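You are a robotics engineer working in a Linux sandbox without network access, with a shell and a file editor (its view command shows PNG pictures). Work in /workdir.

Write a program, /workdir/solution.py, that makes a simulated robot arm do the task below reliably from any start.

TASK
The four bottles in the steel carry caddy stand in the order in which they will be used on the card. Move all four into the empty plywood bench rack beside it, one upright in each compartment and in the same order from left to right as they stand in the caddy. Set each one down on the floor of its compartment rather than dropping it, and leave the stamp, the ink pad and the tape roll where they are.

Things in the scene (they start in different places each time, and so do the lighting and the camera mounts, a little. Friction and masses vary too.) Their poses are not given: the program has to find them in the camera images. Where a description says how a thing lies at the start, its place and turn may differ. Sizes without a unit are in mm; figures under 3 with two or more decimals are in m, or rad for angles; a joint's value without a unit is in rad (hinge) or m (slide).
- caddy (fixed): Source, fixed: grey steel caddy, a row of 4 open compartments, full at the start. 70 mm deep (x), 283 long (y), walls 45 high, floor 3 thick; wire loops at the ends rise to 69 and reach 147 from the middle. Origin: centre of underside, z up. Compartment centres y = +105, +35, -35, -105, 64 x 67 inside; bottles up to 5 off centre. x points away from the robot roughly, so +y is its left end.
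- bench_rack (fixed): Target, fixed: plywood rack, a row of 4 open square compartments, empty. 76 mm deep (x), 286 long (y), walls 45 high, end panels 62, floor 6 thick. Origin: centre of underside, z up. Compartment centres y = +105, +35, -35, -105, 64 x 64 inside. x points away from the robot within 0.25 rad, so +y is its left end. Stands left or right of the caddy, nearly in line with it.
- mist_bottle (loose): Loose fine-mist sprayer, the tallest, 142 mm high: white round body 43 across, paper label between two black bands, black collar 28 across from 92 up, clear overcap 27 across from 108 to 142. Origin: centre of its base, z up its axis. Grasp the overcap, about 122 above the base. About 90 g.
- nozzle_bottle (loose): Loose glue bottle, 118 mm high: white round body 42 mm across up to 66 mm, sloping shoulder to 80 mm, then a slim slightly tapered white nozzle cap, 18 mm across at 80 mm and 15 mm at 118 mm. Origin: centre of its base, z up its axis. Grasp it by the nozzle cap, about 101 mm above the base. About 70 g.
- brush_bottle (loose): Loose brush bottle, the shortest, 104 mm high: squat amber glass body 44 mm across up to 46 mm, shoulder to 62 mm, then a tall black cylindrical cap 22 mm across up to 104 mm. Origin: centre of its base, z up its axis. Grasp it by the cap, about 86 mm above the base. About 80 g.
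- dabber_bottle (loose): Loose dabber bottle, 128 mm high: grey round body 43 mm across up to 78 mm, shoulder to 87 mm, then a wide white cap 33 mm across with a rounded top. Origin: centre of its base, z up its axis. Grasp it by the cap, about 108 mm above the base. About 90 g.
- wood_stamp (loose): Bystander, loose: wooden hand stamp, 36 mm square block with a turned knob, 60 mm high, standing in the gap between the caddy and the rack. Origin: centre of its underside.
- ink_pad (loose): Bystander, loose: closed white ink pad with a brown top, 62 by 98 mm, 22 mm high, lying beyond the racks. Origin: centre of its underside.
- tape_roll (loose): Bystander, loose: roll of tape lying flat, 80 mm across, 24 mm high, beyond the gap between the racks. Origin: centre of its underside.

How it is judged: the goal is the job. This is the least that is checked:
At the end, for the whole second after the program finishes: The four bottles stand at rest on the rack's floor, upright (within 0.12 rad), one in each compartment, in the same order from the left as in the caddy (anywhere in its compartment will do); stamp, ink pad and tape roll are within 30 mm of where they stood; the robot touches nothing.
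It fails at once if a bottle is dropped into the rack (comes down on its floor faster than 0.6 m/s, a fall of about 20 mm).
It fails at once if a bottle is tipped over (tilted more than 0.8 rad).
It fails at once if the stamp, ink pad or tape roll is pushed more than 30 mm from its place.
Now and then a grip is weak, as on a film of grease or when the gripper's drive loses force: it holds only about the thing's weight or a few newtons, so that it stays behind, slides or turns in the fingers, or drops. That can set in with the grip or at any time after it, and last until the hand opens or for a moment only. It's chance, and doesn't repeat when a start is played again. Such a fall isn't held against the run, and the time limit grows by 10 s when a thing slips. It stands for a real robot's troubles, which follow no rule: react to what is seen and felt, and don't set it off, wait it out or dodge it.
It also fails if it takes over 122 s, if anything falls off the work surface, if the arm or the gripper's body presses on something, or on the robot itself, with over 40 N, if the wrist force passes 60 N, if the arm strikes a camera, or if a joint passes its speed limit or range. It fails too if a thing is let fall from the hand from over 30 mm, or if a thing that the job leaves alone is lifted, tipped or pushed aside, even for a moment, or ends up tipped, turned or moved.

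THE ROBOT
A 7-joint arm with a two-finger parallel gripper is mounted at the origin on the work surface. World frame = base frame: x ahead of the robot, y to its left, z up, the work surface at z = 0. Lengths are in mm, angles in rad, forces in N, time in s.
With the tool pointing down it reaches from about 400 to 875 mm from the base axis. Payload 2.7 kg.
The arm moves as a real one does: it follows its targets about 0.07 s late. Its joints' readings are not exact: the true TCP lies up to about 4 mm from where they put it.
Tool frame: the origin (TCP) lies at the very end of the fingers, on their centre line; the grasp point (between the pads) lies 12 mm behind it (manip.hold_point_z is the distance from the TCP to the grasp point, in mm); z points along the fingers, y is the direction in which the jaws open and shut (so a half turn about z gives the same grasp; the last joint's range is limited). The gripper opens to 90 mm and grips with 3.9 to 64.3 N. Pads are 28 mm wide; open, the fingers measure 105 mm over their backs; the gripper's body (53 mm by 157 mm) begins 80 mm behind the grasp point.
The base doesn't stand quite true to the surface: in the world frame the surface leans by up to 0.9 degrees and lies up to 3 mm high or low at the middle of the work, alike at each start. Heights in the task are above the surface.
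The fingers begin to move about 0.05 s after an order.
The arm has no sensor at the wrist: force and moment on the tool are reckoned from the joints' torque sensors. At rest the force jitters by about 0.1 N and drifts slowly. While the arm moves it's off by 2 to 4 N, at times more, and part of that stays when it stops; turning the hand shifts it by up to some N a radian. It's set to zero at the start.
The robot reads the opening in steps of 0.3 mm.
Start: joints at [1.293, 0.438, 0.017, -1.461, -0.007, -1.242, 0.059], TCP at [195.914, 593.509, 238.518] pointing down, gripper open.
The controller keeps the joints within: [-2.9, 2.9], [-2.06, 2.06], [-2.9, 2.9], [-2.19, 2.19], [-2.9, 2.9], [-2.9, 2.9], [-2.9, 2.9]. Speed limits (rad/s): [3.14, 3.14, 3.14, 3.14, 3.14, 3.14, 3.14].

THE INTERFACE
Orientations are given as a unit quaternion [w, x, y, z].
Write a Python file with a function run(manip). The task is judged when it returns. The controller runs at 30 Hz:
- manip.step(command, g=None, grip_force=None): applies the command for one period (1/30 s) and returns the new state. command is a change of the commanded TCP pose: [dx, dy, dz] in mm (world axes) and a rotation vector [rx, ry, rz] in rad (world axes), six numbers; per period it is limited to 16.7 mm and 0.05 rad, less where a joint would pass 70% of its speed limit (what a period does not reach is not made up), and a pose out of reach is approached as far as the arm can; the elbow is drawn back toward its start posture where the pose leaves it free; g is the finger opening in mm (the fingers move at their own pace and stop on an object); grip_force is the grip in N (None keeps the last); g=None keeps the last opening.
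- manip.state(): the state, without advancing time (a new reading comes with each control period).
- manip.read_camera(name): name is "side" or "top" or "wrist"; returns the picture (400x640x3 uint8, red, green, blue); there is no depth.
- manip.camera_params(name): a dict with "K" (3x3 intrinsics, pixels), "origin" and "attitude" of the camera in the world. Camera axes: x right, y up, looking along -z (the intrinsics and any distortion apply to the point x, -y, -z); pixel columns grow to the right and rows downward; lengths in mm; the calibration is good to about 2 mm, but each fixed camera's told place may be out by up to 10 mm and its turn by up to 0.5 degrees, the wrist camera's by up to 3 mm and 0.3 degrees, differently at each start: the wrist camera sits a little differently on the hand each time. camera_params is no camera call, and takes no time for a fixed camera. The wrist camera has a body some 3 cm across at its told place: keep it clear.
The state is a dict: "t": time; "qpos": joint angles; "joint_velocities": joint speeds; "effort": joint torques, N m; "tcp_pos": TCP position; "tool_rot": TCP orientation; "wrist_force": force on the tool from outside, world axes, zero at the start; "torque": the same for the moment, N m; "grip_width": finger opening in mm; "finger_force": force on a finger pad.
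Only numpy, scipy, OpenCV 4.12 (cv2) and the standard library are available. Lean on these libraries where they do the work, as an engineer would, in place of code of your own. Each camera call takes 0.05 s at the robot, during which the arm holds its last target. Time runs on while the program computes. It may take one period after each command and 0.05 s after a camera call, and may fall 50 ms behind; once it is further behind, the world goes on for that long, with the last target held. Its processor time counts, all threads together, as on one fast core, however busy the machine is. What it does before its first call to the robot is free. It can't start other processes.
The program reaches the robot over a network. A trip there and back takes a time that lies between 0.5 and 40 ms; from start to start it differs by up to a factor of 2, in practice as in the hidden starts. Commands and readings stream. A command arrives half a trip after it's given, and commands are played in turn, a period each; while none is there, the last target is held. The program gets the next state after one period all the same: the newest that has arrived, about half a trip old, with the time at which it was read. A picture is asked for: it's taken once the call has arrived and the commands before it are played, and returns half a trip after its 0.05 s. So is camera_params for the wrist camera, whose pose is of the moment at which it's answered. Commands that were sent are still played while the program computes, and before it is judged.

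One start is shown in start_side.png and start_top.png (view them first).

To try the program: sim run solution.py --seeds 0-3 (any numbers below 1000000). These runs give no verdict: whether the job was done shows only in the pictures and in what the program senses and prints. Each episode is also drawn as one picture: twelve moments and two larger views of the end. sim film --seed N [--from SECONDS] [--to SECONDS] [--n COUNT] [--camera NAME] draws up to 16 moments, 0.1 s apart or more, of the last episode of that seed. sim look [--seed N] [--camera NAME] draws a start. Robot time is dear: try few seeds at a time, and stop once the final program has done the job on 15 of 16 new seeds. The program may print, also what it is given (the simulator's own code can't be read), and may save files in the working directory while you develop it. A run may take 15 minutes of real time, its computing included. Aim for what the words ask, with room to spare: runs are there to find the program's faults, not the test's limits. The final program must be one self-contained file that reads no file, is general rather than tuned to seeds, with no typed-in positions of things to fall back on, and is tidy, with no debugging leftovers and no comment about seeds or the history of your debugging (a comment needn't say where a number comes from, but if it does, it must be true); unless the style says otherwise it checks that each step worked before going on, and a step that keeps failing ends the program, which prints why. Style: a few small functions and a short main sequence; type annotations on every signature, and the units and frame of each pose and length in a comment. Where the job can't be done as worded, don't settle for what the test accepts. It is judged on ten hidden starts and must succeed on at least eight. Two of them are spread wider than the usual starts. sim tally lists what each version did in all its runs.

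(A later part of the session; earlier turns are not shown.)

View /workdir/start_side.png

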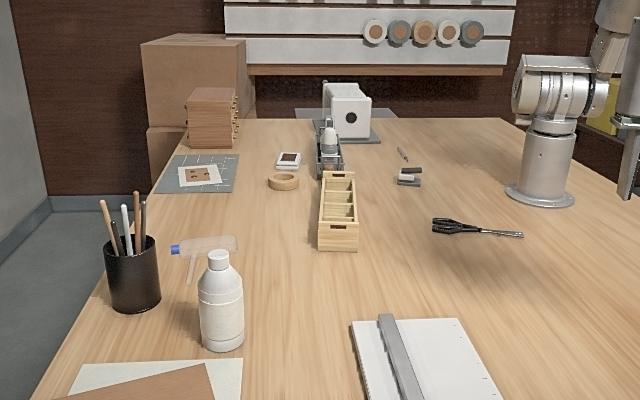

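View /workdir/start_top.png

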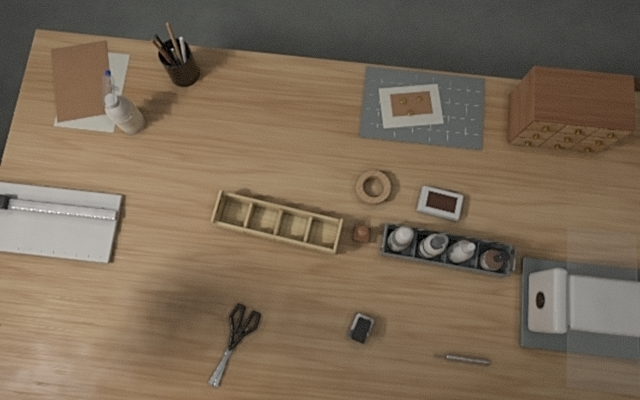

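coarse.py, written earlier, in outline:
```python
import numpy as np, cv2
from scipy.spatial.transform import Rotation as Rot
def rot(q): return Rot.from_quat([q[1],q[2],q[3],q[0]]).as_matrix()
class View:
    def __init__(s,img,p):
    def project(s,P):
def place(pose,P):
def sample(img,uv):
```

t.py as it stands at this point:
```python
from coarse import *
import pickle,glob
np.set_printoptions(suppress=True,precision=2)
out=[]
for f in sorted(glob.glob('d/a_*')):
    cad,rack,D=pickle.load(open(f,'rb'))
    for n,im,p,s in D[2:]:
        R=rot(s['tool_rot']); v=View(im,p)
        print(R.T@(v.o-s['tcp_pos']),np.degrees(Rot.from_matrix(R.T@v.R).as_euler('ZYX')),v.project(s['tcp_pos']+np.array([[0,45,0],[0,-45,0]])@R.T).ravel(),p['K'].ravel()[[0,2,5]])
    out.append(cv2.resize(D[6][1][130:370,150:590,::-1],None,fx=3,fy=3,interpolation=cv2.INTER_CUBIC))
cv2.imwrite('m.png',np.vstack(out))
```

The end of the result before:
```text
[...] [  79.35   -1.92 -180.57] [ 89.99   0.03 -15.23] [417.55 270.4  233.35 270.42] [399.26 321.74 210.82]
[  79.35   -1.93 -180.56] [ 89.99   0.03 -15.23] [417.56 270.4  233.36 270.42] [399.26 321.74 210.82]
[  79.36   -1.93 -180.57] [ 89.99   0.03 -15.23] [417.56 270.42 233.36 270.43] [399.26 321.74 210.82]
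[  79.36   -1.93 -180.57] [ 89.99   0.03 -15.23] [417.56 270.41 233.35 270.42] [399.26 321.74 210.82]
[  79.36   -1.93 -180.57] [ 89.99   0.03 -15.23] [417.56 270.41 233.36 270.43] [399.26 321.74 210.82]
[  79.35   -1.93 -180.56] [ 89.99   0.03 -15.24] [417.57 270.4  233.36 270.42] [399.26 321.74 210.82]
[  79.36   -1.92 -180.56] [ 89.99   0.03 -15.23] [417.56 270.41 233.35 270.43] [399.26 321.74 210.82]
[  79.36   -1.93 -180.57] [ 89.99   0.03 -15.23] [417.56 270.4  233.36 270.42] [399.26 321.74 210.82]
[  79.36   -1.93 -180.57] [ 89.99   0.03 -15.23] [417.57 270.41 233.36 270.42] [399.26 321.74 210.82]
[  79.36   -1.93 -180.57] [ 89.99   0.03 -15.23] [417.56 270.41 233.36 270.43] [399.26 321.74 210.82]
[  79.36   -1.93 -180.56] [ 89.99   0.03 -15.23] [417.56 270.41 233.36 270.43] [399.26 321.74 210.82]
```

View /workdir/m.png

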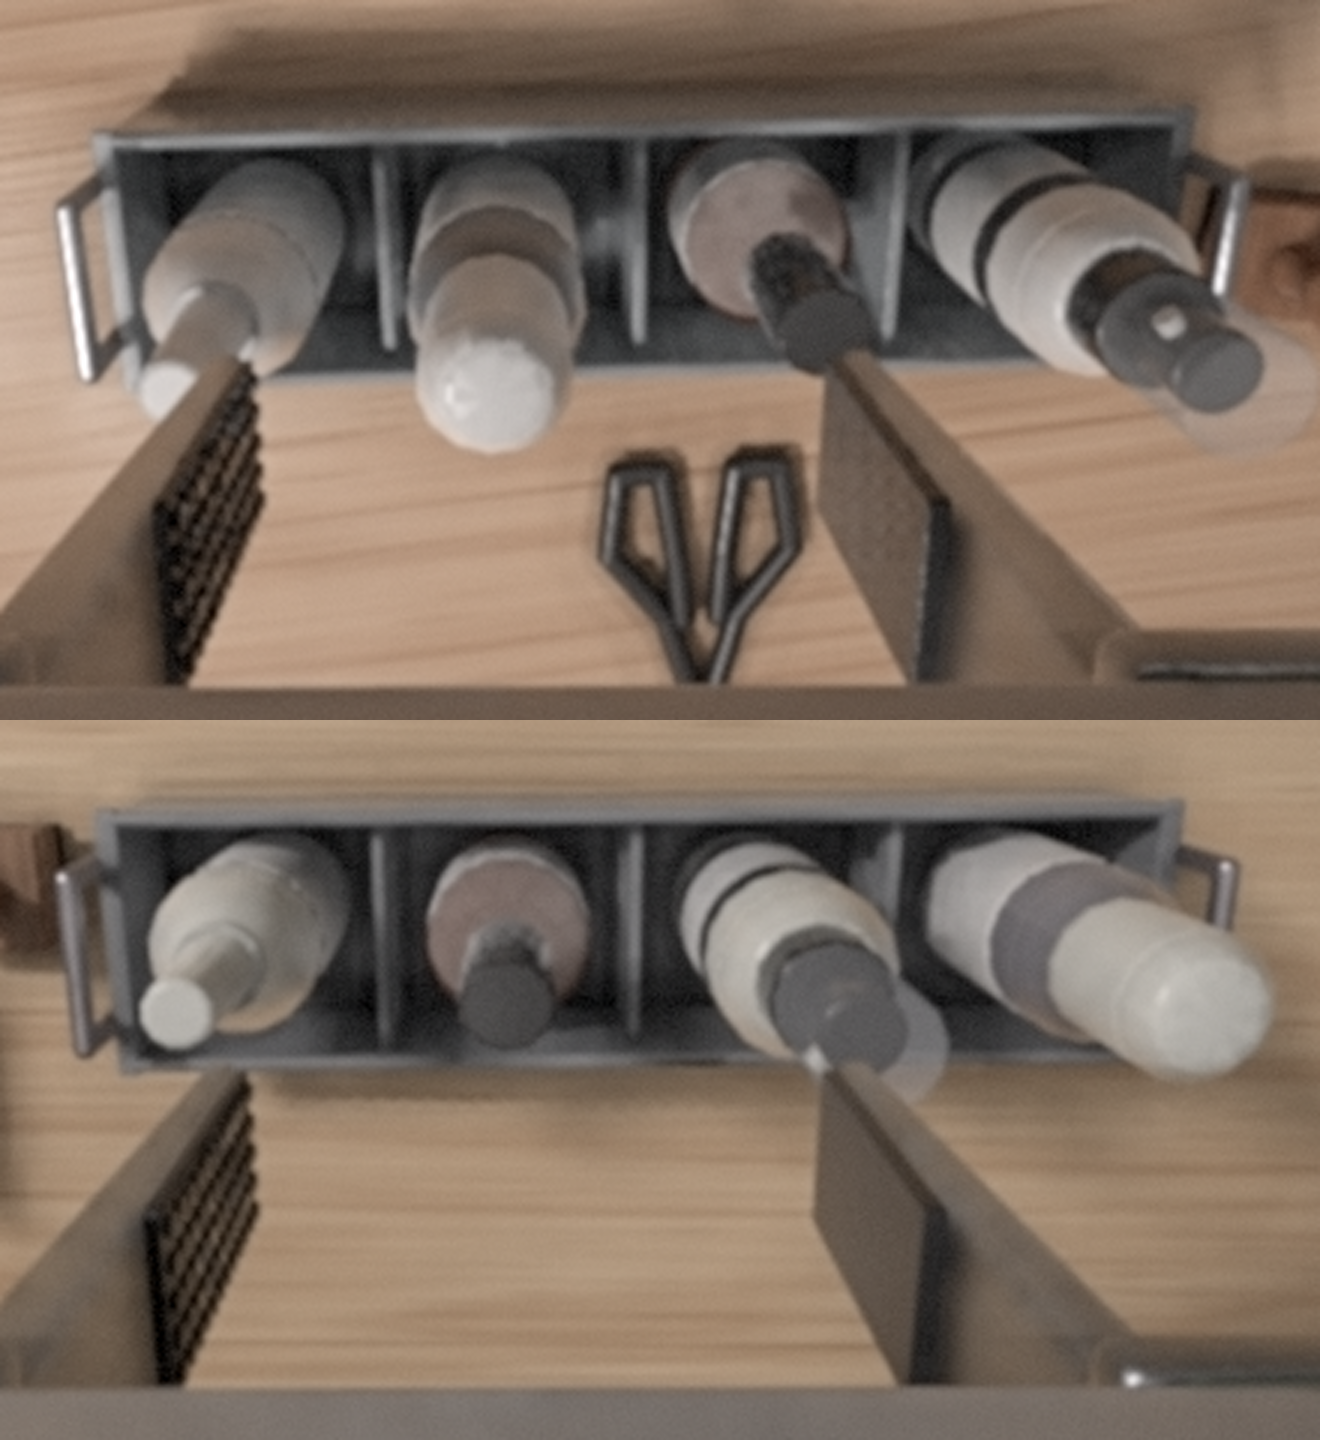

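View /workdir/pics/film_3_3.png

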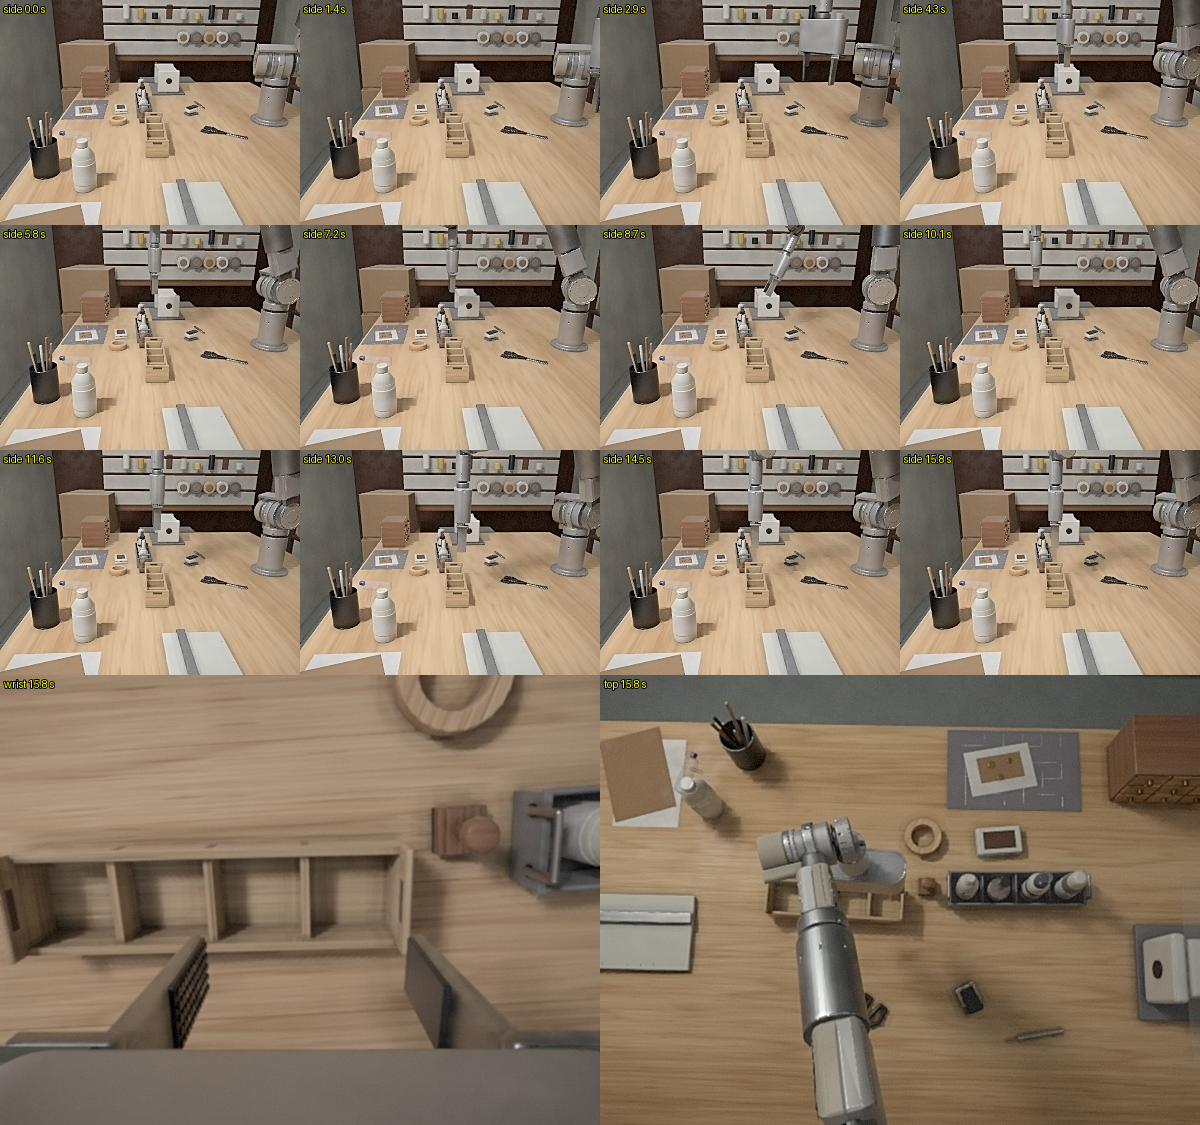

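```bash
cd /workdir; cat > fine.py <<'E'
from coarse import *
from scipy.optimize import minimize
from scipy.ndimage import map_coordinates
import pickle,glob,time,itertools
np.set_printoptions(suppress=True,precision=2)
def prep(v):
    f=np.log(cv2.GaussianBlur(v.img.astype(np.float32),(0,0),0.9)+25)
    v.grad=[cv2.Sobel(f,cv2.CV_32F,1,0)/8,cv2.Sobel(f,cv2.CV_32F,0,1)/8]
    return v
def strength(v,P,T,sign):
    uv=v.project(P); t=v.project(P+T)-uv; t/=np.linalg.norm(t,axis=-1,keepdims=True)+1e-9
    gx,gy=[sample(g,uv) for g in v.grad]
    a=gx*t[...,1:]-gy*t[...,:1]; b=gx*t[...,:1]+gy*t[...,1:]
    a1=np.linalg.norm(a,axis=-1); b1=np.linalg.norm(b,axis=-1)
    e=np.where(sign==0,a1-b1,sign*a.sum(-1)/1.73)
    ok=(uv[...,0]>2)&(uv[...,0]<637)&(uv[...,1]>2)&(uv[...,1]<345)&((uv[...,1]<240)|(abs(uv[...,0]-328)<82))
    return ok*e/np.sqrt(a1*a1+b1*b1+.06**2)
def outline(hx,hy,z,zs=None):
    c=np.array([[hx,hy],[-hx,hy],[-hx,-hy],[hx,-hy]]);P=[];T=[]
    for a,b in zip(c,np.roll(c,-1,0)):
        L=np.linalg.norm(b-a)
        for s in np.arange(5,L-4,6): P.append([*(a+(b-a)*s/L),z]);T.append([*((b-a)/L),0])
    return np.array(P),np.array(T)
def rim(hx,hy,iy,zend):
    P=[];T=[];S=[]
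    for y in(105,35,-35,-105):
        p,t=outline(32,iy,45); P.append(p+[0,y,0]);T.append(t);S.append(-np.ones(len(p)))
    p,t=outline(hx,hy,45);P.append(p);T.append(t);S.append(np.zeros(len(p)))
    P,T,S=map(np.concatenate,(P,T,S)); P[(abs(P[:,1])>136)&(T[:,1]==0),2]=zend
    return P,T,S
RACK=rim(38,143,32,62);CAD=rim(35,141.5,33.5,45)
def rscore(views,M,poses):
    c,s=np.cos(poses[:,3]),np.sin(poses[:,3]); R=Rot.from_euler('z',poses[:,3]).as_matrix().transpose(0,2,1)
    return np.mean([strength(v,M[0]@R+poses[:,None,:3],M[1]@R,M[2]).mean(-1) for v in views],0)
def climb(f,x,step,n=60,it=14):
    rng=np.random.default_rng(0); x=np.array(x,float); step=np.array(step,float)
    for i in range(it):
        X=x+rng.normal(size=(n,len(x)))*step; X[0]=x; s=f(X); e=X[np.argsort(-s)[:n//8]]; step=.5*step+.5*np.sqrt(((e-x)**2).mean(0)); x=e.mean(0)
    return x,f(x[None])[0]
def fitrim(views,M,p):
    G=p+np.array([[x,y,0,a] for x in np.arange(-24,25,3) for y in np.arange(-24,25,3) for a in(-.03,-.015,0,.015,.03)])
    p=G[rscore(views[:1],M,G).argmax()]
    return climb(lambda X:rscore(views,M,X),p,[2,2,4,.01])
B=dict(mist=[(21.5,45),(21.5,84),(14,92),(14,108),(13.5,108.1),(13.5,142)],
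 nozzle=[(21,45),(21,66),(9,80),(7.5,118)],brush=[(22,40),(22,46),(11,62),(11,104)],dabber=[(21.5,45),(21.5,78),(16.5,87),(16.5,120),(10,128)])
def contour(prof,eye):
    r,z=np.array(prof).T; a=np.arange(0,2*np.pi,np.pi/16)
    ring=lambda r,z,a:np.stack(np.broadcast_arrays(r*np.cos(a),r*np.sin(a),z),-1).reshape(-1,3)
    P=ring(r[1:,None],z[1:,None],a);T=ring(np.ones_like(r[1:,None]),0,a+np.pi/2)
    zz=np.arange(z[0],z[-1],3.); rr=np.interp(zz,z,r); sl=(np.interp(zz+.1,z,r)-rr)/.1
    c=(rr+sl*(eye[2]-zz))/np.hypot(*eye[:2]); k=abs(c)<1
    for sg in(1,-1):
        a=np.arctan2(eye[1],eye[0])+sg*np.arccos(c[k]); P=np.r_[P,ring(rr[k],zz[k],a)];T=np.r_[T,ring(sl[k],1,a)]
    d=eye-P;d/=np.linalg.norm(d,axis=1,keepdims=True)
    Q=P[:,None]+d[:,None]*np.arange(1,100,2.)[:,None]
    hid=(np.hypot(Q[...,0],Q[...,1])<np.interp(Q[...,2],z,r,right=0)-.3).any(1)
    return P[~hid],T[~hid]
def bscore(views,prof,X):
    s=0
    for v in views:
        P,T=contour(prof,v.o-X.mean(0)); s=s+strength(v,P+X[:,None],T,0).mean(-1)
    return s/len(views)
def draw(v,im,P,c):
    for u in v.project(P): cv2.circle(im,tuple(((u+.5)*2-.5).round().astype(int)),1,c,-1)
if __name__=='__main__':
  out=[]
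  for f in sorted(glob.glob('d/a_*')):
    cad,rack,D=pickle.load(open(f,'rb')); V=[prep(View(d[1],d[2])) for d in D[2:]]
    ims=[cv2.resize(v.img[...,::-1],None,fx=2,fy=2) for v in V]
    for M,p,ix in((RACK,rack,[6,7,8]),(CAD,cad,[0,1,2,4,5])):
        t=time.process_time(); q,s=fitrim([V[i] for i in ix],M,p); print(p,q,s,time.process_time()-t)
        for i in ix: print('   ',*climb(lambda X:rscore([V[i]],M,X),q,[2,2,4,.01])); draw(V[i],ims[i],place(q,M[0]),(0,255,0))
    for y in(105,35,-35,-105):
        c=place(q,np.array([0,y,3])); vs=[V[i] for i in(0,1 if y>0 else 2,4)]
        G=c+np.array([[x,y,0] for x in np.arange(-9,10,1.5) for y in np.arange(-9,10,1.5)])
        r={n:bscore(vs,B[n],G) for n in B}; n=max(r,key=lambda n:r[n].max()); x,s=climb(lambda X:bscore(vs,B[n],X),G[r[n].argmax()],[1,1,2])
        print({n:round(float(r[n].max()),2) for n in r},x-c,s)
        for i in (0,4): draw(V[i],ims[i],x+contour(B[n],V[i].o-x)[0],(0,0,255))
    out.append(np.vstack([ims[0][160:440,250:1200],ims[4][280:600,250:1200],ims[6][140:420,200:1150]]))
  cv2.imwrite('m.png',np.hstack(out))
E
python3 fine.py
```

View /workdir/m.png

```text
[ 439.33 -188.99    0.     -0.07] [ 430.27 -191.89   -2.17   -0.07] 0.6332699362484457 0.277081444
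    [ 430.19 -191.61   -1.63   -0.07] 0.7897555648672253
    [ 431.54 -192.13   -3.03   -0.07] 0.6117325511152284
    [ 428.9  -192.22   -3.06   -0.07] 0.6033283791119473
[505.52 195.8    0.    -0.12] [494.31 188.94  -3.59  -0.1 ] 0.5765754114400166 0.345289406
    [496.15 188.63  -2.23  -0.1 ] 0.7183907139342173
    [497.78 188.82  -0.97  -0.1 ] 0.6571301465973808
    [493.94 188.9   -1.34  -0.1 ] 0.6694004805805256
    [495.12 190.48  -0.59  -0.1 ] 0.6005127284327606
    [494.   188.03  -3.21  -0.11] 0.6281940265687788
{'mist': 0.23, 'nozzle': 0.4, 'brush': 0.22, 'dabber': 0.29} [-1.34  3.18  0.63] 0.40370416860445185
{'mist': 0.41, 'nozzle': 0.19, 'brush': 0.24, 'dabber': 0.42} [2.28 2.84 4.36] 0.46209143244465495
{'mist': 0.16, 'nozzle': 0.26, 'brush': 0.36, 'dabber': 0.2} [2.46 0.99 6.44] 0.4024894965953891
{'mist': 0.47, 'nozzle': 0.27, 'brush': 0.29, 'dabber': 0.36} [ 2.49 -0.61  5.16] 0.520435422135058
[534.91 180.48   0.    -0.05] [533.13 178.28  -0.59  -0.03] 0.553841589409693 0.2509928010000002
    [533.68 177.49  -0.3   -0.03] 0.7182575106127721
    [532.86 179.39  -2.87  -0.02] 0.5526821188869793
    [530.75 177.9   -2.54  -0.02] 0.5616768841033603
[ 565.02 -201.44    0.      0.03] [ 562.02 -198.76   -4.55    0.03] 0.6102902538489751 0.33179389599999976
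    [ 561.73 -198.36   -3.37    0.03] 0.7436329787605884
    [ 562.55 -198.43   -4.23    0.03] 0.7039513575054908
    [ 560.51 -198.16   -3.      0.03] 0.7218370638930468
    [ 561.63 -198.25   -3.75    0.03] 0.6082812784337583
    [ 559.98 -199.91   -3.66    0.03] 0.5712212825169506
{'mist': 0.21, 'nozzle': 0.46, 'brush': 0.31, 'dabber': 0.31} [ 5.92 -1.23  8.23] 0.5403666564317567
{'mist': 0.25, 'nozzle': 0.34, 'brush': 0.49, 'dabber': 0.27} [ 1.82  0.   -1.27] 0.5015935458617383
{'mist': 0.65, 'nozzle': 0.32, 'brush': 0.33, 'dabber': 0.41} [ 2.76 -0.92  2.62] 0.6668113480662594
{'mist': 0.49, 'nozzle': 0.26, 'brush': 0.3, 'dabber': 0.48} [  6.76   0.18 -14.71] 0.564370197632626
```

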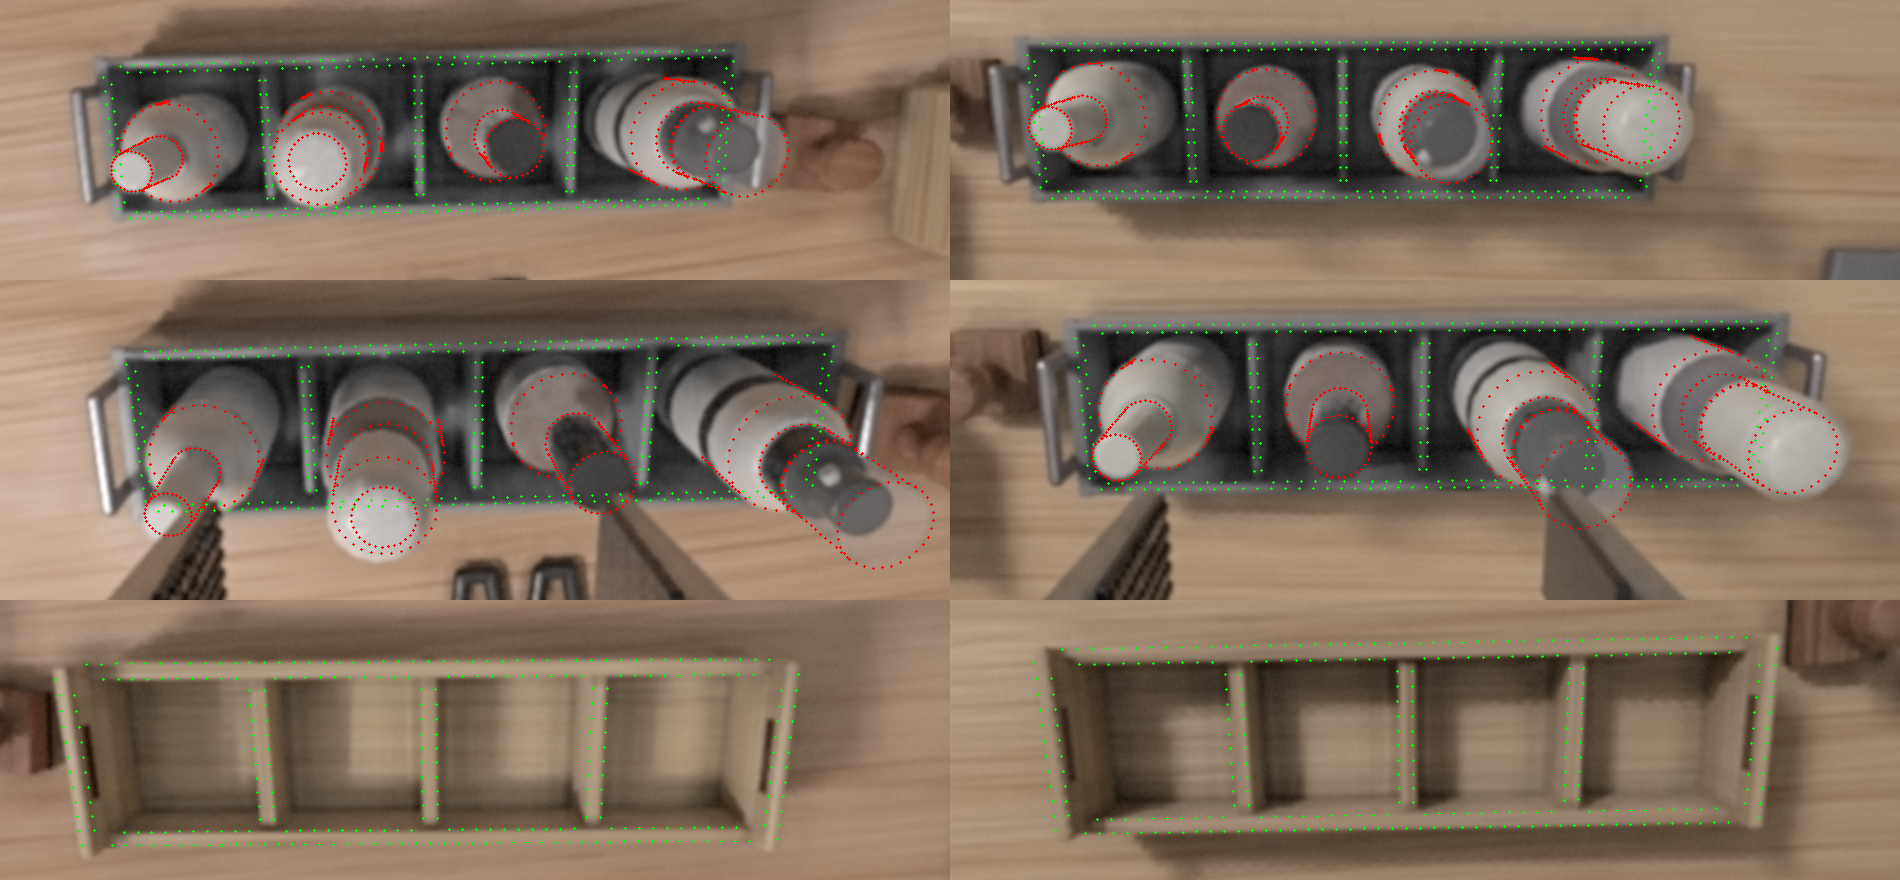

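```bash
cd /workdir; cat > t.py <<'E'
from fine import *
for f in sorted(glob.glob('d/a_*')):
    cad,rack,D=pickle.load(open(f,'rb')); V=[prep(View(d[1],d[2])) for d in D[2:]]
    for M,p,ix in((RACK,rack,[6,7,8]),(CAD,cad,[0,1,2,3,4,5])):
        for h in (45,43,41,39,37,35,32):
            P=M[0].copy(); P[(abs(P[:,1])<100)&(M[1][:,1]==0),2]=h
            print(h,*fitrim([V[i] for i in ix],(P,M[1],M[2]),p))
        print()
E
python3 t.py
```

```text
45 [ 430.27 -191.89   -2.17   -0.07] 0.6332699362484457
43 [ 430.6  -191.73   -0.83   -0.07] 0.6356619125701845
41 [ 430.81 -191.78   -0.01   -0.07] 0.6404321015275434
39 [ 430.98 -191.85    0.61   -0.07] 0.6376984620669935
37 [ 431.16 -191.91    1.24   -0.07] 0.6232235750618257
35 [ 431.12 -191.91    1.23   -0.07] 0.6018658287956722
32 [ 430.95 -191.35    0.38   -0.07] 0.5813886657009774

45 [495.62 188.73   0.02  -0.1 ] 0.5489741507259461
43 [495.65 188.84   0.59  -0.1 ] 0.5700326075068701
41 [495.68 188.81   0.9   -0.1 ] 0.586075290473691
39 [495.67 188.72   2.48  -0.1 ] 0.5970305885199889
37 [495.7 188.7   3.2  -0.1] 0.598333175219128
35 [495.71 188.59   4.11  -0.1 ] 0.5879036346953966
32 [495.8  188.33   5.5   -0.1 ] 0.5640332914680904

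45 [533.13 178.28  -0.59  -0.03] 0.553841589409693
43 [533.26 178.32   0.03  -0.03] 0.573773319823951
41 [533.38 178.25   0.78  -0.03] 0.5854085692508314
39 [533.42 178.05   1.04  -0.03] 0.590822726487609
37 [533.64 178.11   2.18  -0.03] 0.5860953830421626
35 [533.87 178.04   3.62  -0.03] 0.5770372367449568
32 [533.74 179.04   2.24  -0.03] 0.5511050143424455

45 [ 562.89 -198.24   -1.92    0.03] 0.5857535824084171
43 [ 562.74 -198.31   -1.12    0.03] 0.5967781934140787
41 [ 562.78 -198.25   -0.83    0.03] 0.5988576965717137
39 [ 562.67 -198.21    0.45    0.03] 0.5973320489795675
37 [ 562.72 -198.29    1.58    0.03] 0.5925726903154819
35 [ 562.84 -198.3     2.71    0.03] 0.5844549884503776
32 [ 562.89 -198.4     3.42    0.03] 0.5626199728171382
```

```bash
cd /workdir; cat > solution.py <<'E'
"""Move four bottles from the steel caddy into the plywood rack, keeping their order.

Lengths are in mm, angles in rad, forces in N, times in s. The world frame is the robot's base.
A tray pose is [x, y, z, yaw] of the centre of the caddy's or rack's underside, in the world.
A bottle pose is [x, y, z, rx, ry]: its grasp point and its lean (a rotation vector), in the world.
"""
from dataclasses import dataclass
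from typing import Any, Callable

import cv2
import numpy as np
from scipy.optimize import linear_sum_assignment
from scipy.spatial.transform import Rotation

Array = np.ndarray
Edges = tuple[Array, Array, Array]  # points (mm), unit tangents, side that is brighter (0: either)


@dataclass(frozen=True)
class Bottle:
    name: str
    grasp: float  # grasp point above the base, mm
    width: float  # across the cap at the grasp point, mm
    dark: bool  # whether it looks dark at the grasp point
    profile: tuple[tuple[float, float], ...]  # (radius, height above the base), mm


BOTTLES = (
    Bottle("mist", 122, 27, True, ((21.5, 0), (21.5, 84), (14, 92), (14, 108), (13.5, 142))),
    Bottle("nozzle", 101, 16.5, False, ((21, 0), (21, 66), (9, 80), (7.5, 118))),
    Bottle("brush", 86, 22, True, ((22, 0), (22, 46), (11, 62), (11, 104))),
    Bottle("dabber", 108, 33, False, ((21.5, 0), (21.5, 78), (16.5, 87), (16.5, 120), (10, 128))),
)
SLOTS = (105.0, 35.0, -35.0, -105.0)  # compartment centres along a tray's y, left to right, mm
WALL, DIVIDER, CADDY_FLOOR, RACK_FLOOR = 45.0, 40.0, 3.0, 6.0  # above a tray's underside, mm
CARRY = 80.0  # a carried bottle's base above the surface, mm
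HOVER, LOOK = 170.0, 200.0  # TCP above the surface when the hand is empty, mm
MIN_REACH = 415.0  # TCP from the base axis, mm
RATE = 30.0  # control periods per s
GRIP, TOUCH = 30.0, 4.0  # N
UP = np.array([0.0, 0.0, 1.0])


class Failure(Exception):
    """A step that did not work and cannot be tried again."""


# ---------------------------------------------------------------- geometry and pictures

def rotation(wxyz: Array) -> Rotation:
    return Rotation.from_quat(np.roll(wxyz, -1))


def hand_down(yaw: float) -> Rotation:
    """Tool pointing down, its x (the camera's side) at yaw in the world."""
    return Rotation.from_euler("xz", [np.pi, yaw])


def on_tray(tray: Array, points: Any) -> Array:
    """Points in a tray's frame (mm) -> world (mm)."""
    return np.asarray(points) @ Rotation.from_euler("z", tray[3]).as_matrix().T + tray[:3]


def sample(image: Array, pixels: Array) -> Array:
    u, v = np.moveaxis(pixels.astype(np.float32), -1, 0)
    return cv2.remap(image, u, v, cv2.INTER_LINEAR, borderMode=cv2.BORDER_REPLICATE)


class View:
    """A picture and its camera's pose in the world."""

    def __init__(self, image: Array, params: dict, shift: Array) -> None:
        self.K = np.asarray(params["K"])
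        self.eye = params["origin"] + shift  # world, mm
        self.axes = rotation(params["attitude"]).as_matrix() * [1, -1, -1]
        self.image = cv2.GaussianBlur(image.astype(np.float32), (0, 0), 0.9)
        log = np.log(self.image + 25)
        self.slopes = [cv2.Sobel(log, cv2.CV_32F, 1 - k, k, scale=1 / 8) for k in (0, 1)]
        self.free = np.ones(image.shape[:2], np.float32)  # 0 where the hand hides the scene
        self.free[[0, -1]] = self.free[:, [0, -1]] = 0

    def project(self, points: Array) -> Array:
        """World points (mm) -> pixels."""
        rays = (points - self.eye) @ (self.axes @ self.K.T)
        return rays[..., :2] / rays[..., 2:]

    def match(self, points: Array, tangents: Array, side: Any = 0) -> Array:
        """How well each row of world edge points (mm) lies on edges of the picture, up to 1."""
        pixels = self.project(points)
        t = self.project(points + tangents) - pixels
        t = (t / (np.linalg.norm(t, axis=-1, keepdims=True) + 1e-9)).astype(np.float32)
        du, dv = (sample(slope, pixels) for slope in self.slopes)
        step = dv * t[..., :1] - du * t[..., 1:]
        across = np.linalg.norm(step, axis=-1)
        along = np.linalg.norm(du * t[..., :1] + dv * t[..., 1:], axis=-1)
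        edge = np.where(side == 0, across - along, side * step.sum(-1) / np.sqrt(3))
        return (sample(self.free, pixels) * edge / np.sqrt(across**2 + along**2 + 0.06**2)).mean(-1)


def grid(*axes: Any) -> Array:
    return np.stack(np.meshgrid(*axes, indexing="ij"), -1).reshape(-1, len(axes)).astype(float)


def refine(score: Callable[[Array], Array], start: Array, spread: Any) -> tuple[Array, float]:
    """Climb to the best of a score that rates many poses at once (cross-entropy method)."""
    rng = np.random.default_rng(0)
    best, spread = np.array(start, float), np.array(spread, float)
    for _ in range(12):
        tries = best + rng.normal(size=(56, len(best))) * spread
        elite = tries[np.argsort(-score(tries))[:7]]
        spread = (spread + np.sqrt(((elite - best) ** 2).mean(0))) / 2
        best = elite.mean(0)
    return best, float(score(best[None])[0])


# ---------------------------------------------------------------- finding the trays

def rim_edges(half_x: float, half_y: float, inner_y: float, end_height: float) -> Edges:
    """The upper edges of a tray in its own frame, mm."""
    rows = []
    for y, hx, hy, side in [(y, 32, inner_y, 1) for y in SLOTS] + [(0, half_x, half_y, 0)]:
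        for s in (1, -1):
            z = end_height if abs(y + s * hy) > SLOTS[0] else DIVIDER
            rows += [(s * hx, y + t, WALL, 0, s, 0, side) for t in np.arange(5 - hy, hy - 4, 6)]
            rows += [(t, y + s * hy, z, -s, 0, 0, side) for t in np.arange(5 - hx, hx - 4, 6)]
    table = np.array(rows, float)
    return table[:, :3], table[:, 3:6], table[:, 6]


CADDY_EDGES = rim_edges(35, 141.5, 33.5, WALL)
RACK_EDGES = rim_edges(38, 143, 32, 62)


def tray_scores(grey: Array, light: Array, cell: float) -> tuple[Array, Array]:
    """Rate each cell (mm) of a plan view as the caddy's centre and as the rack's centre."""
    def box(plan: Array, dx: float, dy: float, x: float = 0, y: float = 0) -> Array:
        mean = cv2.blur(plan, (int(dy / cell) | 1, int(dx / cell) | 1))
        return np.roll(mean, (-round(x / cell), -round(y / cell)), (0, 1))

    steel = box(grey, 70, 283)
    around = sum(0.5 * box(grey, 16, 283, 55 * s) + 0.15 * box(grey, 70, 16, 0, 165 * s) for s in (1, -1))
    long = np.clip(2 * light - box(light, 1, 1, 6) - box(light, 1, 1, -6), -0.4, 0.4)
    cross = np.clip(2 * light - box(light, 1, 1, 0, 6) - box(light, 1, 1, 0, -6), -0.4, 0.4)
    ladder = sum(4 * box(long, 1, 270, x) for x in (35, -35))
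    ladder += sum(2 * box(cross, 52, 1, 0, y) for y in (140, 70, 0, -70, -140))
    return steel - around, ladder / 18 - steel


def spot_trays(top: View) -> tuple[Array, Array]:
    """Rough tray poses from above: the caddy is a grey bar on wood, the rack a ladder of ridges."""
    cell = 2.0  # mm
    xs, ys = np.arange(-300, 300, cell), np.arange(-640, 640, cell)
    plan = grid(xs, ys, [WALL]).reshape(len(xs), len(ys), 3)
    red, green, blue = cv2.split(top.image + 4)
    warmth = (red - blue) / (red + blue)
    features = np.dstack([np.clip((0.7 - warmth / np.median(warmth)) / 0.3, 0, 1), np.log(green)])
    caddies, racks = [], []
    for yaw in np.arange(-0.45, 0.46, 0.03):
        world = on_tray(np.array([620, 0, 0, yaw]), plan)  # centred on the arm's reach
        scores = tray_scores(*cv2.split(sample(features, top.project(world))), cell)
        for found, score in zip((caddies, racks), scores):
            peak = (score == cv2.dilate(score, np.ones((9, 9)))) & (score > 0)
            found += [(s, x, y, 0, yaw) for s, (x, y, _) in zip(score[peak], world[peak])]
    if not caddies or max(caddies)[0] < 0.5:
        raise Failure("the top camera shows no caddy")
    caddy, racks = np.array(max(caddies)[1:]), np.array(racks).reshape(-1, 5)
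    x, y, _ = np.abs(Rotation.from_euler("z", -caddy[3]).apply(racks[:, 1:4] - caddy[:3])).T
    racks = racks[(x < 130) & (y > 325) & (y < 520)]  # in line, with room for the stamp between
    if not len(racks):
        raise Failure("the top camera shows no rack beside the caddy")
    return caddy, racks[racks[:, 0].argmax(), 1:]


def fit_tray(views: list[View], edges: Edges, guess: Array, slots_off: tuple[int, ...]) -> tuple[Array, float]:
    """Tray pose and its score, from a guess that may be some whole compartments off."""
    def score(poses: Array, used: list[View] = views) -> Array:
        turn = Rotation.from_euler("z", poses[:, 3]).as_matrix().transpose(0, 2, 1)
        points, tangents = edges[0] @ turn + poses[:, None, :3], edges[1] @ turn
        return np.mean([view.match(points, tangents, edges[2]) for view in used], 0)

    near = np.arange(-24, 25, 3)
    tries = guess + grid(near, near, [0], [-0.03, -0.01, 0.01, 0.03])
    start = tries[score(tries, views[:1]).argmax()]
    starts = [np.r_[on_tray(start, [0, 70 * k, 0]), start[3]] for k in slots_off]
    return max((refine(score, s, [2, 2, 4, 0.01]) for s in starts), key=lambda fit: fit[1])


# ---------------------------------------------------------------- finding the bottles

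def contour(bottle: Bottle, eye: Array, lowest: float) -> tuple[Array, Array]:
    """Rings and outline seen from the eye, from lowest (mm over the base) up.

    The eye, points (mm) and tangents are in the bottle's frame, about its grasp point."""
    def polar(radius: Any, height: Any, angle: Array) -> Array:
        parts = np.broadcast_arrays(radius * np.cos(angle), radius * np.sin(angle), height)
        return np.stack(parts, -1).reshape(-1, 3)

    r, z = (np.array(bottle.profile) - [0, bottle.grasp]).T
    angle = np.arange(0, 2 * np.pi, np.pi / 16)
    points = [polar(r[:, None], z[:, None], angle)]
    tangents = [polar(np.ones((len(r), 1)), 0, angle + np.pi / 2)]
    height = np.arange(z[0], z[-1], 3.0)
    radius = np.interp(height, z, r)
    slope = (np.interp(height + 0.1, z, r) - radius) / 0.1
    cos = (radius + slope * (eye[2] - height)) / (np.hypot(*eye[:2]) + 1e-6)
    seen = np.abs(cos) < 1
    for s in (1, -1):
        angle = np.arctan2(eye[1], eye[0]) + s * np.arccos(cos[seen])
        points.append(polar(radius[seen], height[seen], angle))
        tangents.append(polar(slope[seen], 1, angle))
    points, tangents = np.concatenate(points), np.concatenate(tangents)
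    rays = points[:, None] + (eye - points)[:, None] * np.linspace(0.004, 0.4, 40)[:, None]
    inside = np.hypot(rays[..., 0], rays[..., 1]) < np.interp(rays[..., 2], z, r, 0, 0) - 0.3
    keep = ~inside.any(1) & (points[:, 2] >= lowest - bottle.grasp)
    return points[keep], tangents[keep]


def lean(poses: Array) -> Rotation:
    return Rotation.from_rotvec(np.insert(poses[..., 3:], 2, 0, -1))


def bottle_score(views: list[View], bottle: Bottle, poses: Array, lowest: float = WALL) -> Array:
    """How well each of some neighbouring bottle poses fits the pictures, by edges and cap shade."""
    middle, turn = poses.mean(0), lean(poses).as_matrix().transpose(0, 2, 1)
    total = np.zeros(len(poses))
    for view in views:
        points, tangents = contour(bottle, lean(middle).inv().apply(view.eye - middle[:3]), lowest)
        total += view.match(points @ turn + poses[:, None, :3], tangents @ turn)
        cap = sample(view.image, view.project(poses[:, None, :3] + 6 * turn[:, 2:])).mean((1, 2))
        shade = np.clip(cap / np.median(view.image[:240:8, ::8]) - 0.7, -0.1, 0.1)
        total += -shade if bottle.dark else shade
    return total / len(views)


def fit_standing(views: list[View], bottle: Bottle, base: Array) -> tuple[Array, float]:
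    """Pose and score of a bottle standing upright near base (world, mm)."""
    near = np.arange(-10.5, 11, 1.5)
    tries = np.r_[base + bottle.grasp * UP, 0, 0] + grid(near, near, [0], [0], [0])
    start = tries[bottle_score(views, bottle, tries).argmax()]
    return refine(lambda poses: bottle_score(views, bottle, poses), start, [1, 1, 0, 0, 0])


def identify(views: list[View], caddy: Array) -> list[Bottle]:
    """The bottles in the caddy from left to right."""
    near, scores = np.arange(-9, 10, 1.5), np.zeros((4, 4))
    for i, y in enumerate(SLOTS):
        base = on_tray(caddy, [0, y, CADDY_FLOOR])
        nearest = sorted(views, key=lambda view: np.linalg.norm(view.eye - base))[:2]
        for j, bottle in enumerate(BOTTLES):
            tries = np.r_[base + bottle.grasp * UP, 0, 0] + grid(near, near, [0], [0], [0])
            scores[i, j] = bottle_score(nearest, bottle, tries).max()
    print(scores.round(2))
    return [BOTTLES[j] for j in linear_sum_assignment(scores, maximize=True)[1]]


# ---------------------------------------------------------------- the arm

class Arm:
    def __init__(self, manip: Any) -> None:
        self.manip, self.state = manip, manip.state()
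        self.goal = np.array(self.state["tcp_pos"])  # commanded TCP, world, mm
        self.turn = rotation(self.state["tool_rot"])  # commanded tool orientation, world
        self.camera_shift = np.zeros(3)  # true minus told place of the wrist camera, tool frame, mm

    def step(self, shift: Array, spin: Array) -> None:
        """One period: shift (mm) and spin (rotation vector) in world axes."""
        self.state = self.manip.step(np.r_[shift, spin])
        self.goal, self.turn = self.goal + shift, Rotation.from_rotvec(spin) * self.turn

    def wait(self, seconds: float) -> None:
        for _ in range(round(seconds * RATE)):
            self.step(np.zeros(3), np.zeros(3))

    def move(self, goal: Array, turn: Rotation | None = None, speed: float = 300,
             stop: Callable[[], bool] = lambda: False) -> bool:
        """Ease to a TCP pose (world, mm) at up to speed (mm/s); False if stop() cut it short."""
        shift = goal - self.goal
        spin = np.zeros(3) if turn is None else (turn * self.turn.inv()).as_rotvec()
        length = np.linalg.norm(shift)
        seconds = max(1.5 * length / speed, 1.5 * np.linalg.norm(spin), np.sqrt(length / 200), 0.1)
        u = np.linspace(0, 1, int(seconds * RATE) + 2)
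        for part in np.diff(u * u * (3 - 2 * u)):
            self.step(part * shift, part * spin)
            if stop():
                return False
        return True

    def settle(self) -> None:
        """Work off what the measured pose lacks of the commanded one."""
        goal, turn = self.goal, self.turn
        self.wait(0.25)
        for _ in range(4):
            self.goal, self.turn = np.array(self.state["tcp_pos"]), rotation(self.state["tool_rot"])
            if np.linalg.norm(goal - self.goal) < 1 and (turn * self.turn.inv()).magnitude() < 0.01:
                break
            self.move(goal, turn)
            self.wait(0.2)

    def fingers(self, opening: float) -> float:
        """Order an opening (mm), wait until the fingers stop and return the opening they have."""
        self.state = self.manip.step(np.zeros(6), opening, GRIP)
        self.wait(0.1)
        for _ in range(20):
            before = self.state["grip_width"]
            self.wait(0.1)
            if abs(self.state["grip_width"] - before) < 0.2:
                break
        return self.state["grip_width"]

    def look(self) -> View:
        """A wrist picture, with the hand masked out."""
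        image, params = self.manip.read_camera("wrist"), self.manip.camera_params("wrist")
        tool, half = rotation(self.state["tool_rot"]), self.state["grip_width"] / 2
        view = View(image, params, tool.apply(self.camera_shift))
        finger = grid([-14, 14], [half - 1, half + 10], [1, -80])  # tool frame, mm
        for part in (finger, finger * [1, -1, 1], grid([-27, 27], [-90, 90], [-90, -120])):
            pixels = view.project(tool.apply(part) + self.state["tcp_pos"]).astype(np.int32)
            cv2.fillConvexPoly(view.free, cv2.convexHull(pixels), 0)
        return view

    def look_from(self, point: Array, yaw: float) -> View:
        """A wrist picture with the TCP at a world point (mm), or as near as the arm reaches."""
        reach = max(1.0, MIN_REACH / np.hypot(*point[:2]))
        self.move(point * [reach, reach, 1], hand_down(yaw))
        self.wait(0.25)
        return self.look()

    def align_camera(self) -> None:
        """Correct the wrist camera's place along the jaws from the backs of the open fingers."""
        view, tool = self.look(), rotation(self.state["tool_rot"]).as_matrix()
        view.free[:] = 1
        tip, root = np.array([10, 51, 0]), np.array([14, 53.5, -80])  # tool frame, mm
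        back = np.linspace(tip, root, 30)[2:-2]
        points = np.r_[back, back * [1, -1, 1]]
        tangents = np.repeat([root - tip, (root - tip) * [1, -1, 1]], len(back), 0) / 80 @ tool.T

        def score(shifts: Array) -> Array:
            return view.match((points - shifts[:, None]) @ tool.T + self.state["tcp_pos"], tangents)

        tries = grid(np.arange(-5, 5.1, 0.5), np.arange(-5, 5.1, 0.25), np.arange(-4, 4.1, 1))
        scores = score(tries)
        print("cam", tries[scores.argmax()], scores.max())
        if scores.max() > 0.4:
            self.camera_shift[1] = tries[scores.argmax(), 1]


# ---------------------------------------------------------------- the job

def survey(arm: Arm, guess: Array, edges: Edges, slots_off: tuple[int, ...]) -> tuple[Array, list[View]]:
    """Measure a tray's pose with the wrist camera; also returns the pictures."""
    spots = ([-50, 0, LOOK], [-30, 80, LOOK], [-30, -80, LOOK])  # tray frame, mm
    views = [arm.look_from(on_tray(guess, spot), guess[3]) for spot in spots]
    tray, score = fit_tray(views, edges, guess, slots_off)
    print("tray", guess.round(2), tray.round(2), score)
    if score < 0.3:
        raise Failure("the wrist camera does not show a tray where the top camera did")
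    return tray, views


def transfer(arm: Arm, bottle: Bottle, y: float, caddy: Array, rack: Array, views: list[View]) -> None:
    hold = arm.manip.hold_point_z
    base = on_tray(caddy, [0, y, CADDY_FLOOR])
    views = sorted(views, key=lambda view: np.linalg.norm(view.eye - base))[:2]
    view = arm.look_from(on_tray(caddy, [-15, y, HOVER]), caddy[3])
    pose, score = fit_standing(views + [view], bottle, base)
    print(bottle.name, (pose[:3] - base).round(1), score, (fit_standing([view], bottle, base)[0][:3] - base).round(1))
    arm.manip.step(np.zeros(6), bottle.width + 28)
    arm.move(np.r_[pose[:2], arm.goal[2]])
    arm.move(pose[:3] + (25 - hold) * UP, speed=150)
    arm.settle()
    arm.move(pose[:3] - hold * UP, speed=150)
    arm.wait(0.15)
    width = arm.fingers(0)
    print("width", width, arm.state["t"])
    arm.look()
    arm.move(pose[:3] + (CARRY - hold) * UP, speed=200)
    arm.wait(0.1)
    arm.look()
    seat = on_tray(rack, [0, y, RACK_FLOOR + bottle.grasp - hold])
    arm.move(seat + CARRY * UP, hand_down(rack[3]))
    arm.move(seat + 55 * UP)
    arm.settle()
    arm.look()
    if arm.state["grip_width"] < width - 3:
        raise Failure("lost")
    arm.move(seat + 12 * UP, speed=120)
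    arm.wait(0.2)
    rest = arm.state["wrist_force"][2]
    while arm.state["wrist_force"][2] - rest < TOUCH and arm.goal[2] > seat[2] - 10:
        arm.step(-0.5 * UP, np.zeros(3))
    print("touch", (arm.state["tcp_pos"] - seat).round(1), (arm.goal - seat).round(1), arm.state["t"])
    arm.wait(0.2)
    arm.look()
    arm.fingers(bottle.width + 24)
    arm.move(np.r_[arm.goal[:2], rack[2] + HOVER], speed=200)
    arm.manip.step(np.zeros(6), 90)
    view = arm.look_from(on_tray(rack, [-15, y, HOVER]), rack[3])
    base = on_tray(rack, [0, y, RACK_FLOOR])
    pose, score = fit_standing([view], bottle, base)
    print("placed", (pose[:3] - base).round(1), score)


def run(manip: Any) -> None:
    arm = Arm(manip)
    try:
        caddy, rack = spot_trays(View(manip.read_camera("top"), manip.camera_params("top"), np.zeros(3)))
        arm.align_camera()
        rack, _ = survey(arm, rack, RACK_EDGES, (-1, 0, 1))
        caddy, views = survey(arm, caddy, CADDY_EDGES, (0,))
        jobs = list(zip(identify(views, caddy), SLOTS))
        for bottle, y in jobs if rack[1] > caddy[1] else reversed(jobs):
            transfer(arm, bottle, y, caddy, rack, views)
    except Failure as why:
        print(f"Stopped: {why}")
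E
cat > mk.sh <<'E'
# builds dbg.py: the solution plus a recorder
sed 's/^def run(manip/def run0(manip/' solution.py > dbg.py
cat >> dbg.py <<'F'

import pickle
class Rec:
    def __init__(s,m): s.m=m; s.hold_point_z=m.hold_point_z; s.S=[]; s.I=[]; s.c=np.zeros(6); s.g=90
    def state(s): return s.m.state()
    def step(s,c,g=None,grip_force=None):
        st=s.m.step(c,g,grip_force); s.c=s.c+c; s.g=s.g if g is None else g; s.S.append(dict(st,c=s.c,g=s.g)); return st
    def read_camera(s,n):
        im=s.m.read_camera(n); s.I.append([n,im,None,s.S[-1] if s.S else s.m.state()]); return im
    def camera_params(s,n):
        p=s.m.camera_params(n)
        if s.I and s.I[-1][0]==n: s.I[-1][2]=p
        return p
def run(m):
    r=Rec(m)
    try: run0(r)
    finally:
        import glob
        f='/workdir/d/r%03d.pk'%(int(r.I[0][1].sum())%1000); print('log',f); pickle.dump((r.S,r.I),open(f,'wb'))
F
E
sh mk.sh; sim run dbg.py --seeds 1-2
```

```text
seed 1: ran (59.56 s, 1.88 s of it while the program computed)
  peaks (forces smoothed over 0.04 s; joint_speed as a share of its limit): {'wrist_N': 10.93, 'joint_speed': 0.21}
  printed:
    cam [-3.   0.5  3. ] 0.8404413366566117
    tray [4.9798e+02 3.0627e+02 0.0000e+00 9.0000e-02] [5.0710e+02 2.9168e+02 1.2300e+00 1.0000e-01] 0.7383288447208275
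    tray [ 5.4776e+02 -6.9150e+01  0.0000e+00  1.2000e-01] [ 5.5629e+02 -8.2110e+01  4.5000e-01  1.2000e-01] 0.6804991555604832
    [[0.19 0.56 0.15 0.4 ]
     [0.33 0.33 0.2  0.61]
     [0.53 0.39 0.26 0.57]
     [0.31 0.23 0.58 0.19]]
    nozzle [ -0.3  -1.1 101. ] 0.5373428673797077 [ -0.2  -2.  101. ]
    width 15.789000000000001 13.825
    touch [-0.1  0.1  0.1] [-0.  0. -2.] 19.0583
    placed [  1.2  -0.4 101. ] 0.5904352610782542
    dabber [  3.5   0.4 108. ] 0.6228711406190558 [  3.2   0.5 108. ]
    width 32.409 26.1083
    touch [-0.   0.3  0.8] [ 0.  0. -1.] 31.275
    placed [  0.4  -1.1 108. ] 0.4706815035627996
    mist [  4.4  -0.5 122. ] 0.522546225918573 [  4.8  -0.7 122. ]
    width 26.315 38.2833
    touch [0.2 0.3 0.6] [ 0.  -0.  -1.5] 43.4833
    placed [ 11.1   5.  122. ] 0.5165506594867296
    brush [ 2.3  1.3 86. ] 0.5677347476578768 [ 2.3  1.  86. ]
    width 21.052 50.6833
    touch [-0.   0.2  0.8] [ 0.  0. -1.] 55.85
    placed [-0.6  0.4 86. ] 0.5010090917528367
    log /workdir/d/r914.pk
seed 2: ran (68.11 s, 1.92 s of it while the program computed)
  peaks (forces smoothed over 0.04 s; joint_speed as a share of its limit): {'wrist_N': 17.45, 'joint_speed': 0.19}
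  printed:
    cam [-1.5  -1.75 -2.  ] 0.7208166914218103
    tray [ 5.1908e+02 -1.7476e+02  0.0000e+00 -1.8000e-01] [ 5.0726e+02 -1.7965e+02 -2.5000e-01 -1.6000e-01] 0.8114966128977358
    tray [ 5.6246e+02  2.0801e+02  0.0000e+00 -9.0000e-02] [ 5.5162e+02  2.0041e+02 -5.0000e-02 -9.0000e-02] 0.6533545423802963
    [[0.25 0.33 0.13 0.58]
     [0.34 0.24 0.59 0.13]
     [0.61 0.38 0.41 0.45]
     [0.17 0.65 0.2  0.41]]
    nozzle [  3.1   1.2 101. ] 0.6801425486724076 [  1.8   1.4 101. ]
    width 15.789000000000001 16.3
    touch [ 0.1 -0.  -1.9] [-0. -0. -2.] 22.875
    placed [ 4.00e-01 -1.00e-01  1.01e+02] 0.610453925462637
    mist [ -2.5  -2.9 122. ] 0.5960940312976052 [ -2.1  -3.1 122. ]
    width 26.315 30.4167
    touch [0.1 0.3 0.5] [ 0.   0.  -0.5] 36.85
    placed [ -1.2   0.  122. ] 0.5524622019286662
    brush [ 5.9 -1.5 86. ] 0.5877894620630314 [ 6.3 -2.2 86. ]
    width 21.052 45.4
    touch [ 0.  -0.2 -1.3] [-0.  -0.  -3.5] 50.7083
    placed [-0.2 -0.7 86. ] 0.669257621659004
    dabber [  2.4   2.2 108. ] 0.5781601866579237 [  4.    1.5 108. ]
    width 32.409 59.1833
    touch [ 0.3 -0.2 -2.3] [ 0.  0. -4.] 64.525
    placed [  2.5   0.5 108. ] 0.6481768561556172
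    log /workdir/d/r246.pk
seed 1 drawn, picture: /workdir/pics/film_5_1.png
seed 2 drawn, picture: /workdir/pics/film_5_2.png
2 run
```

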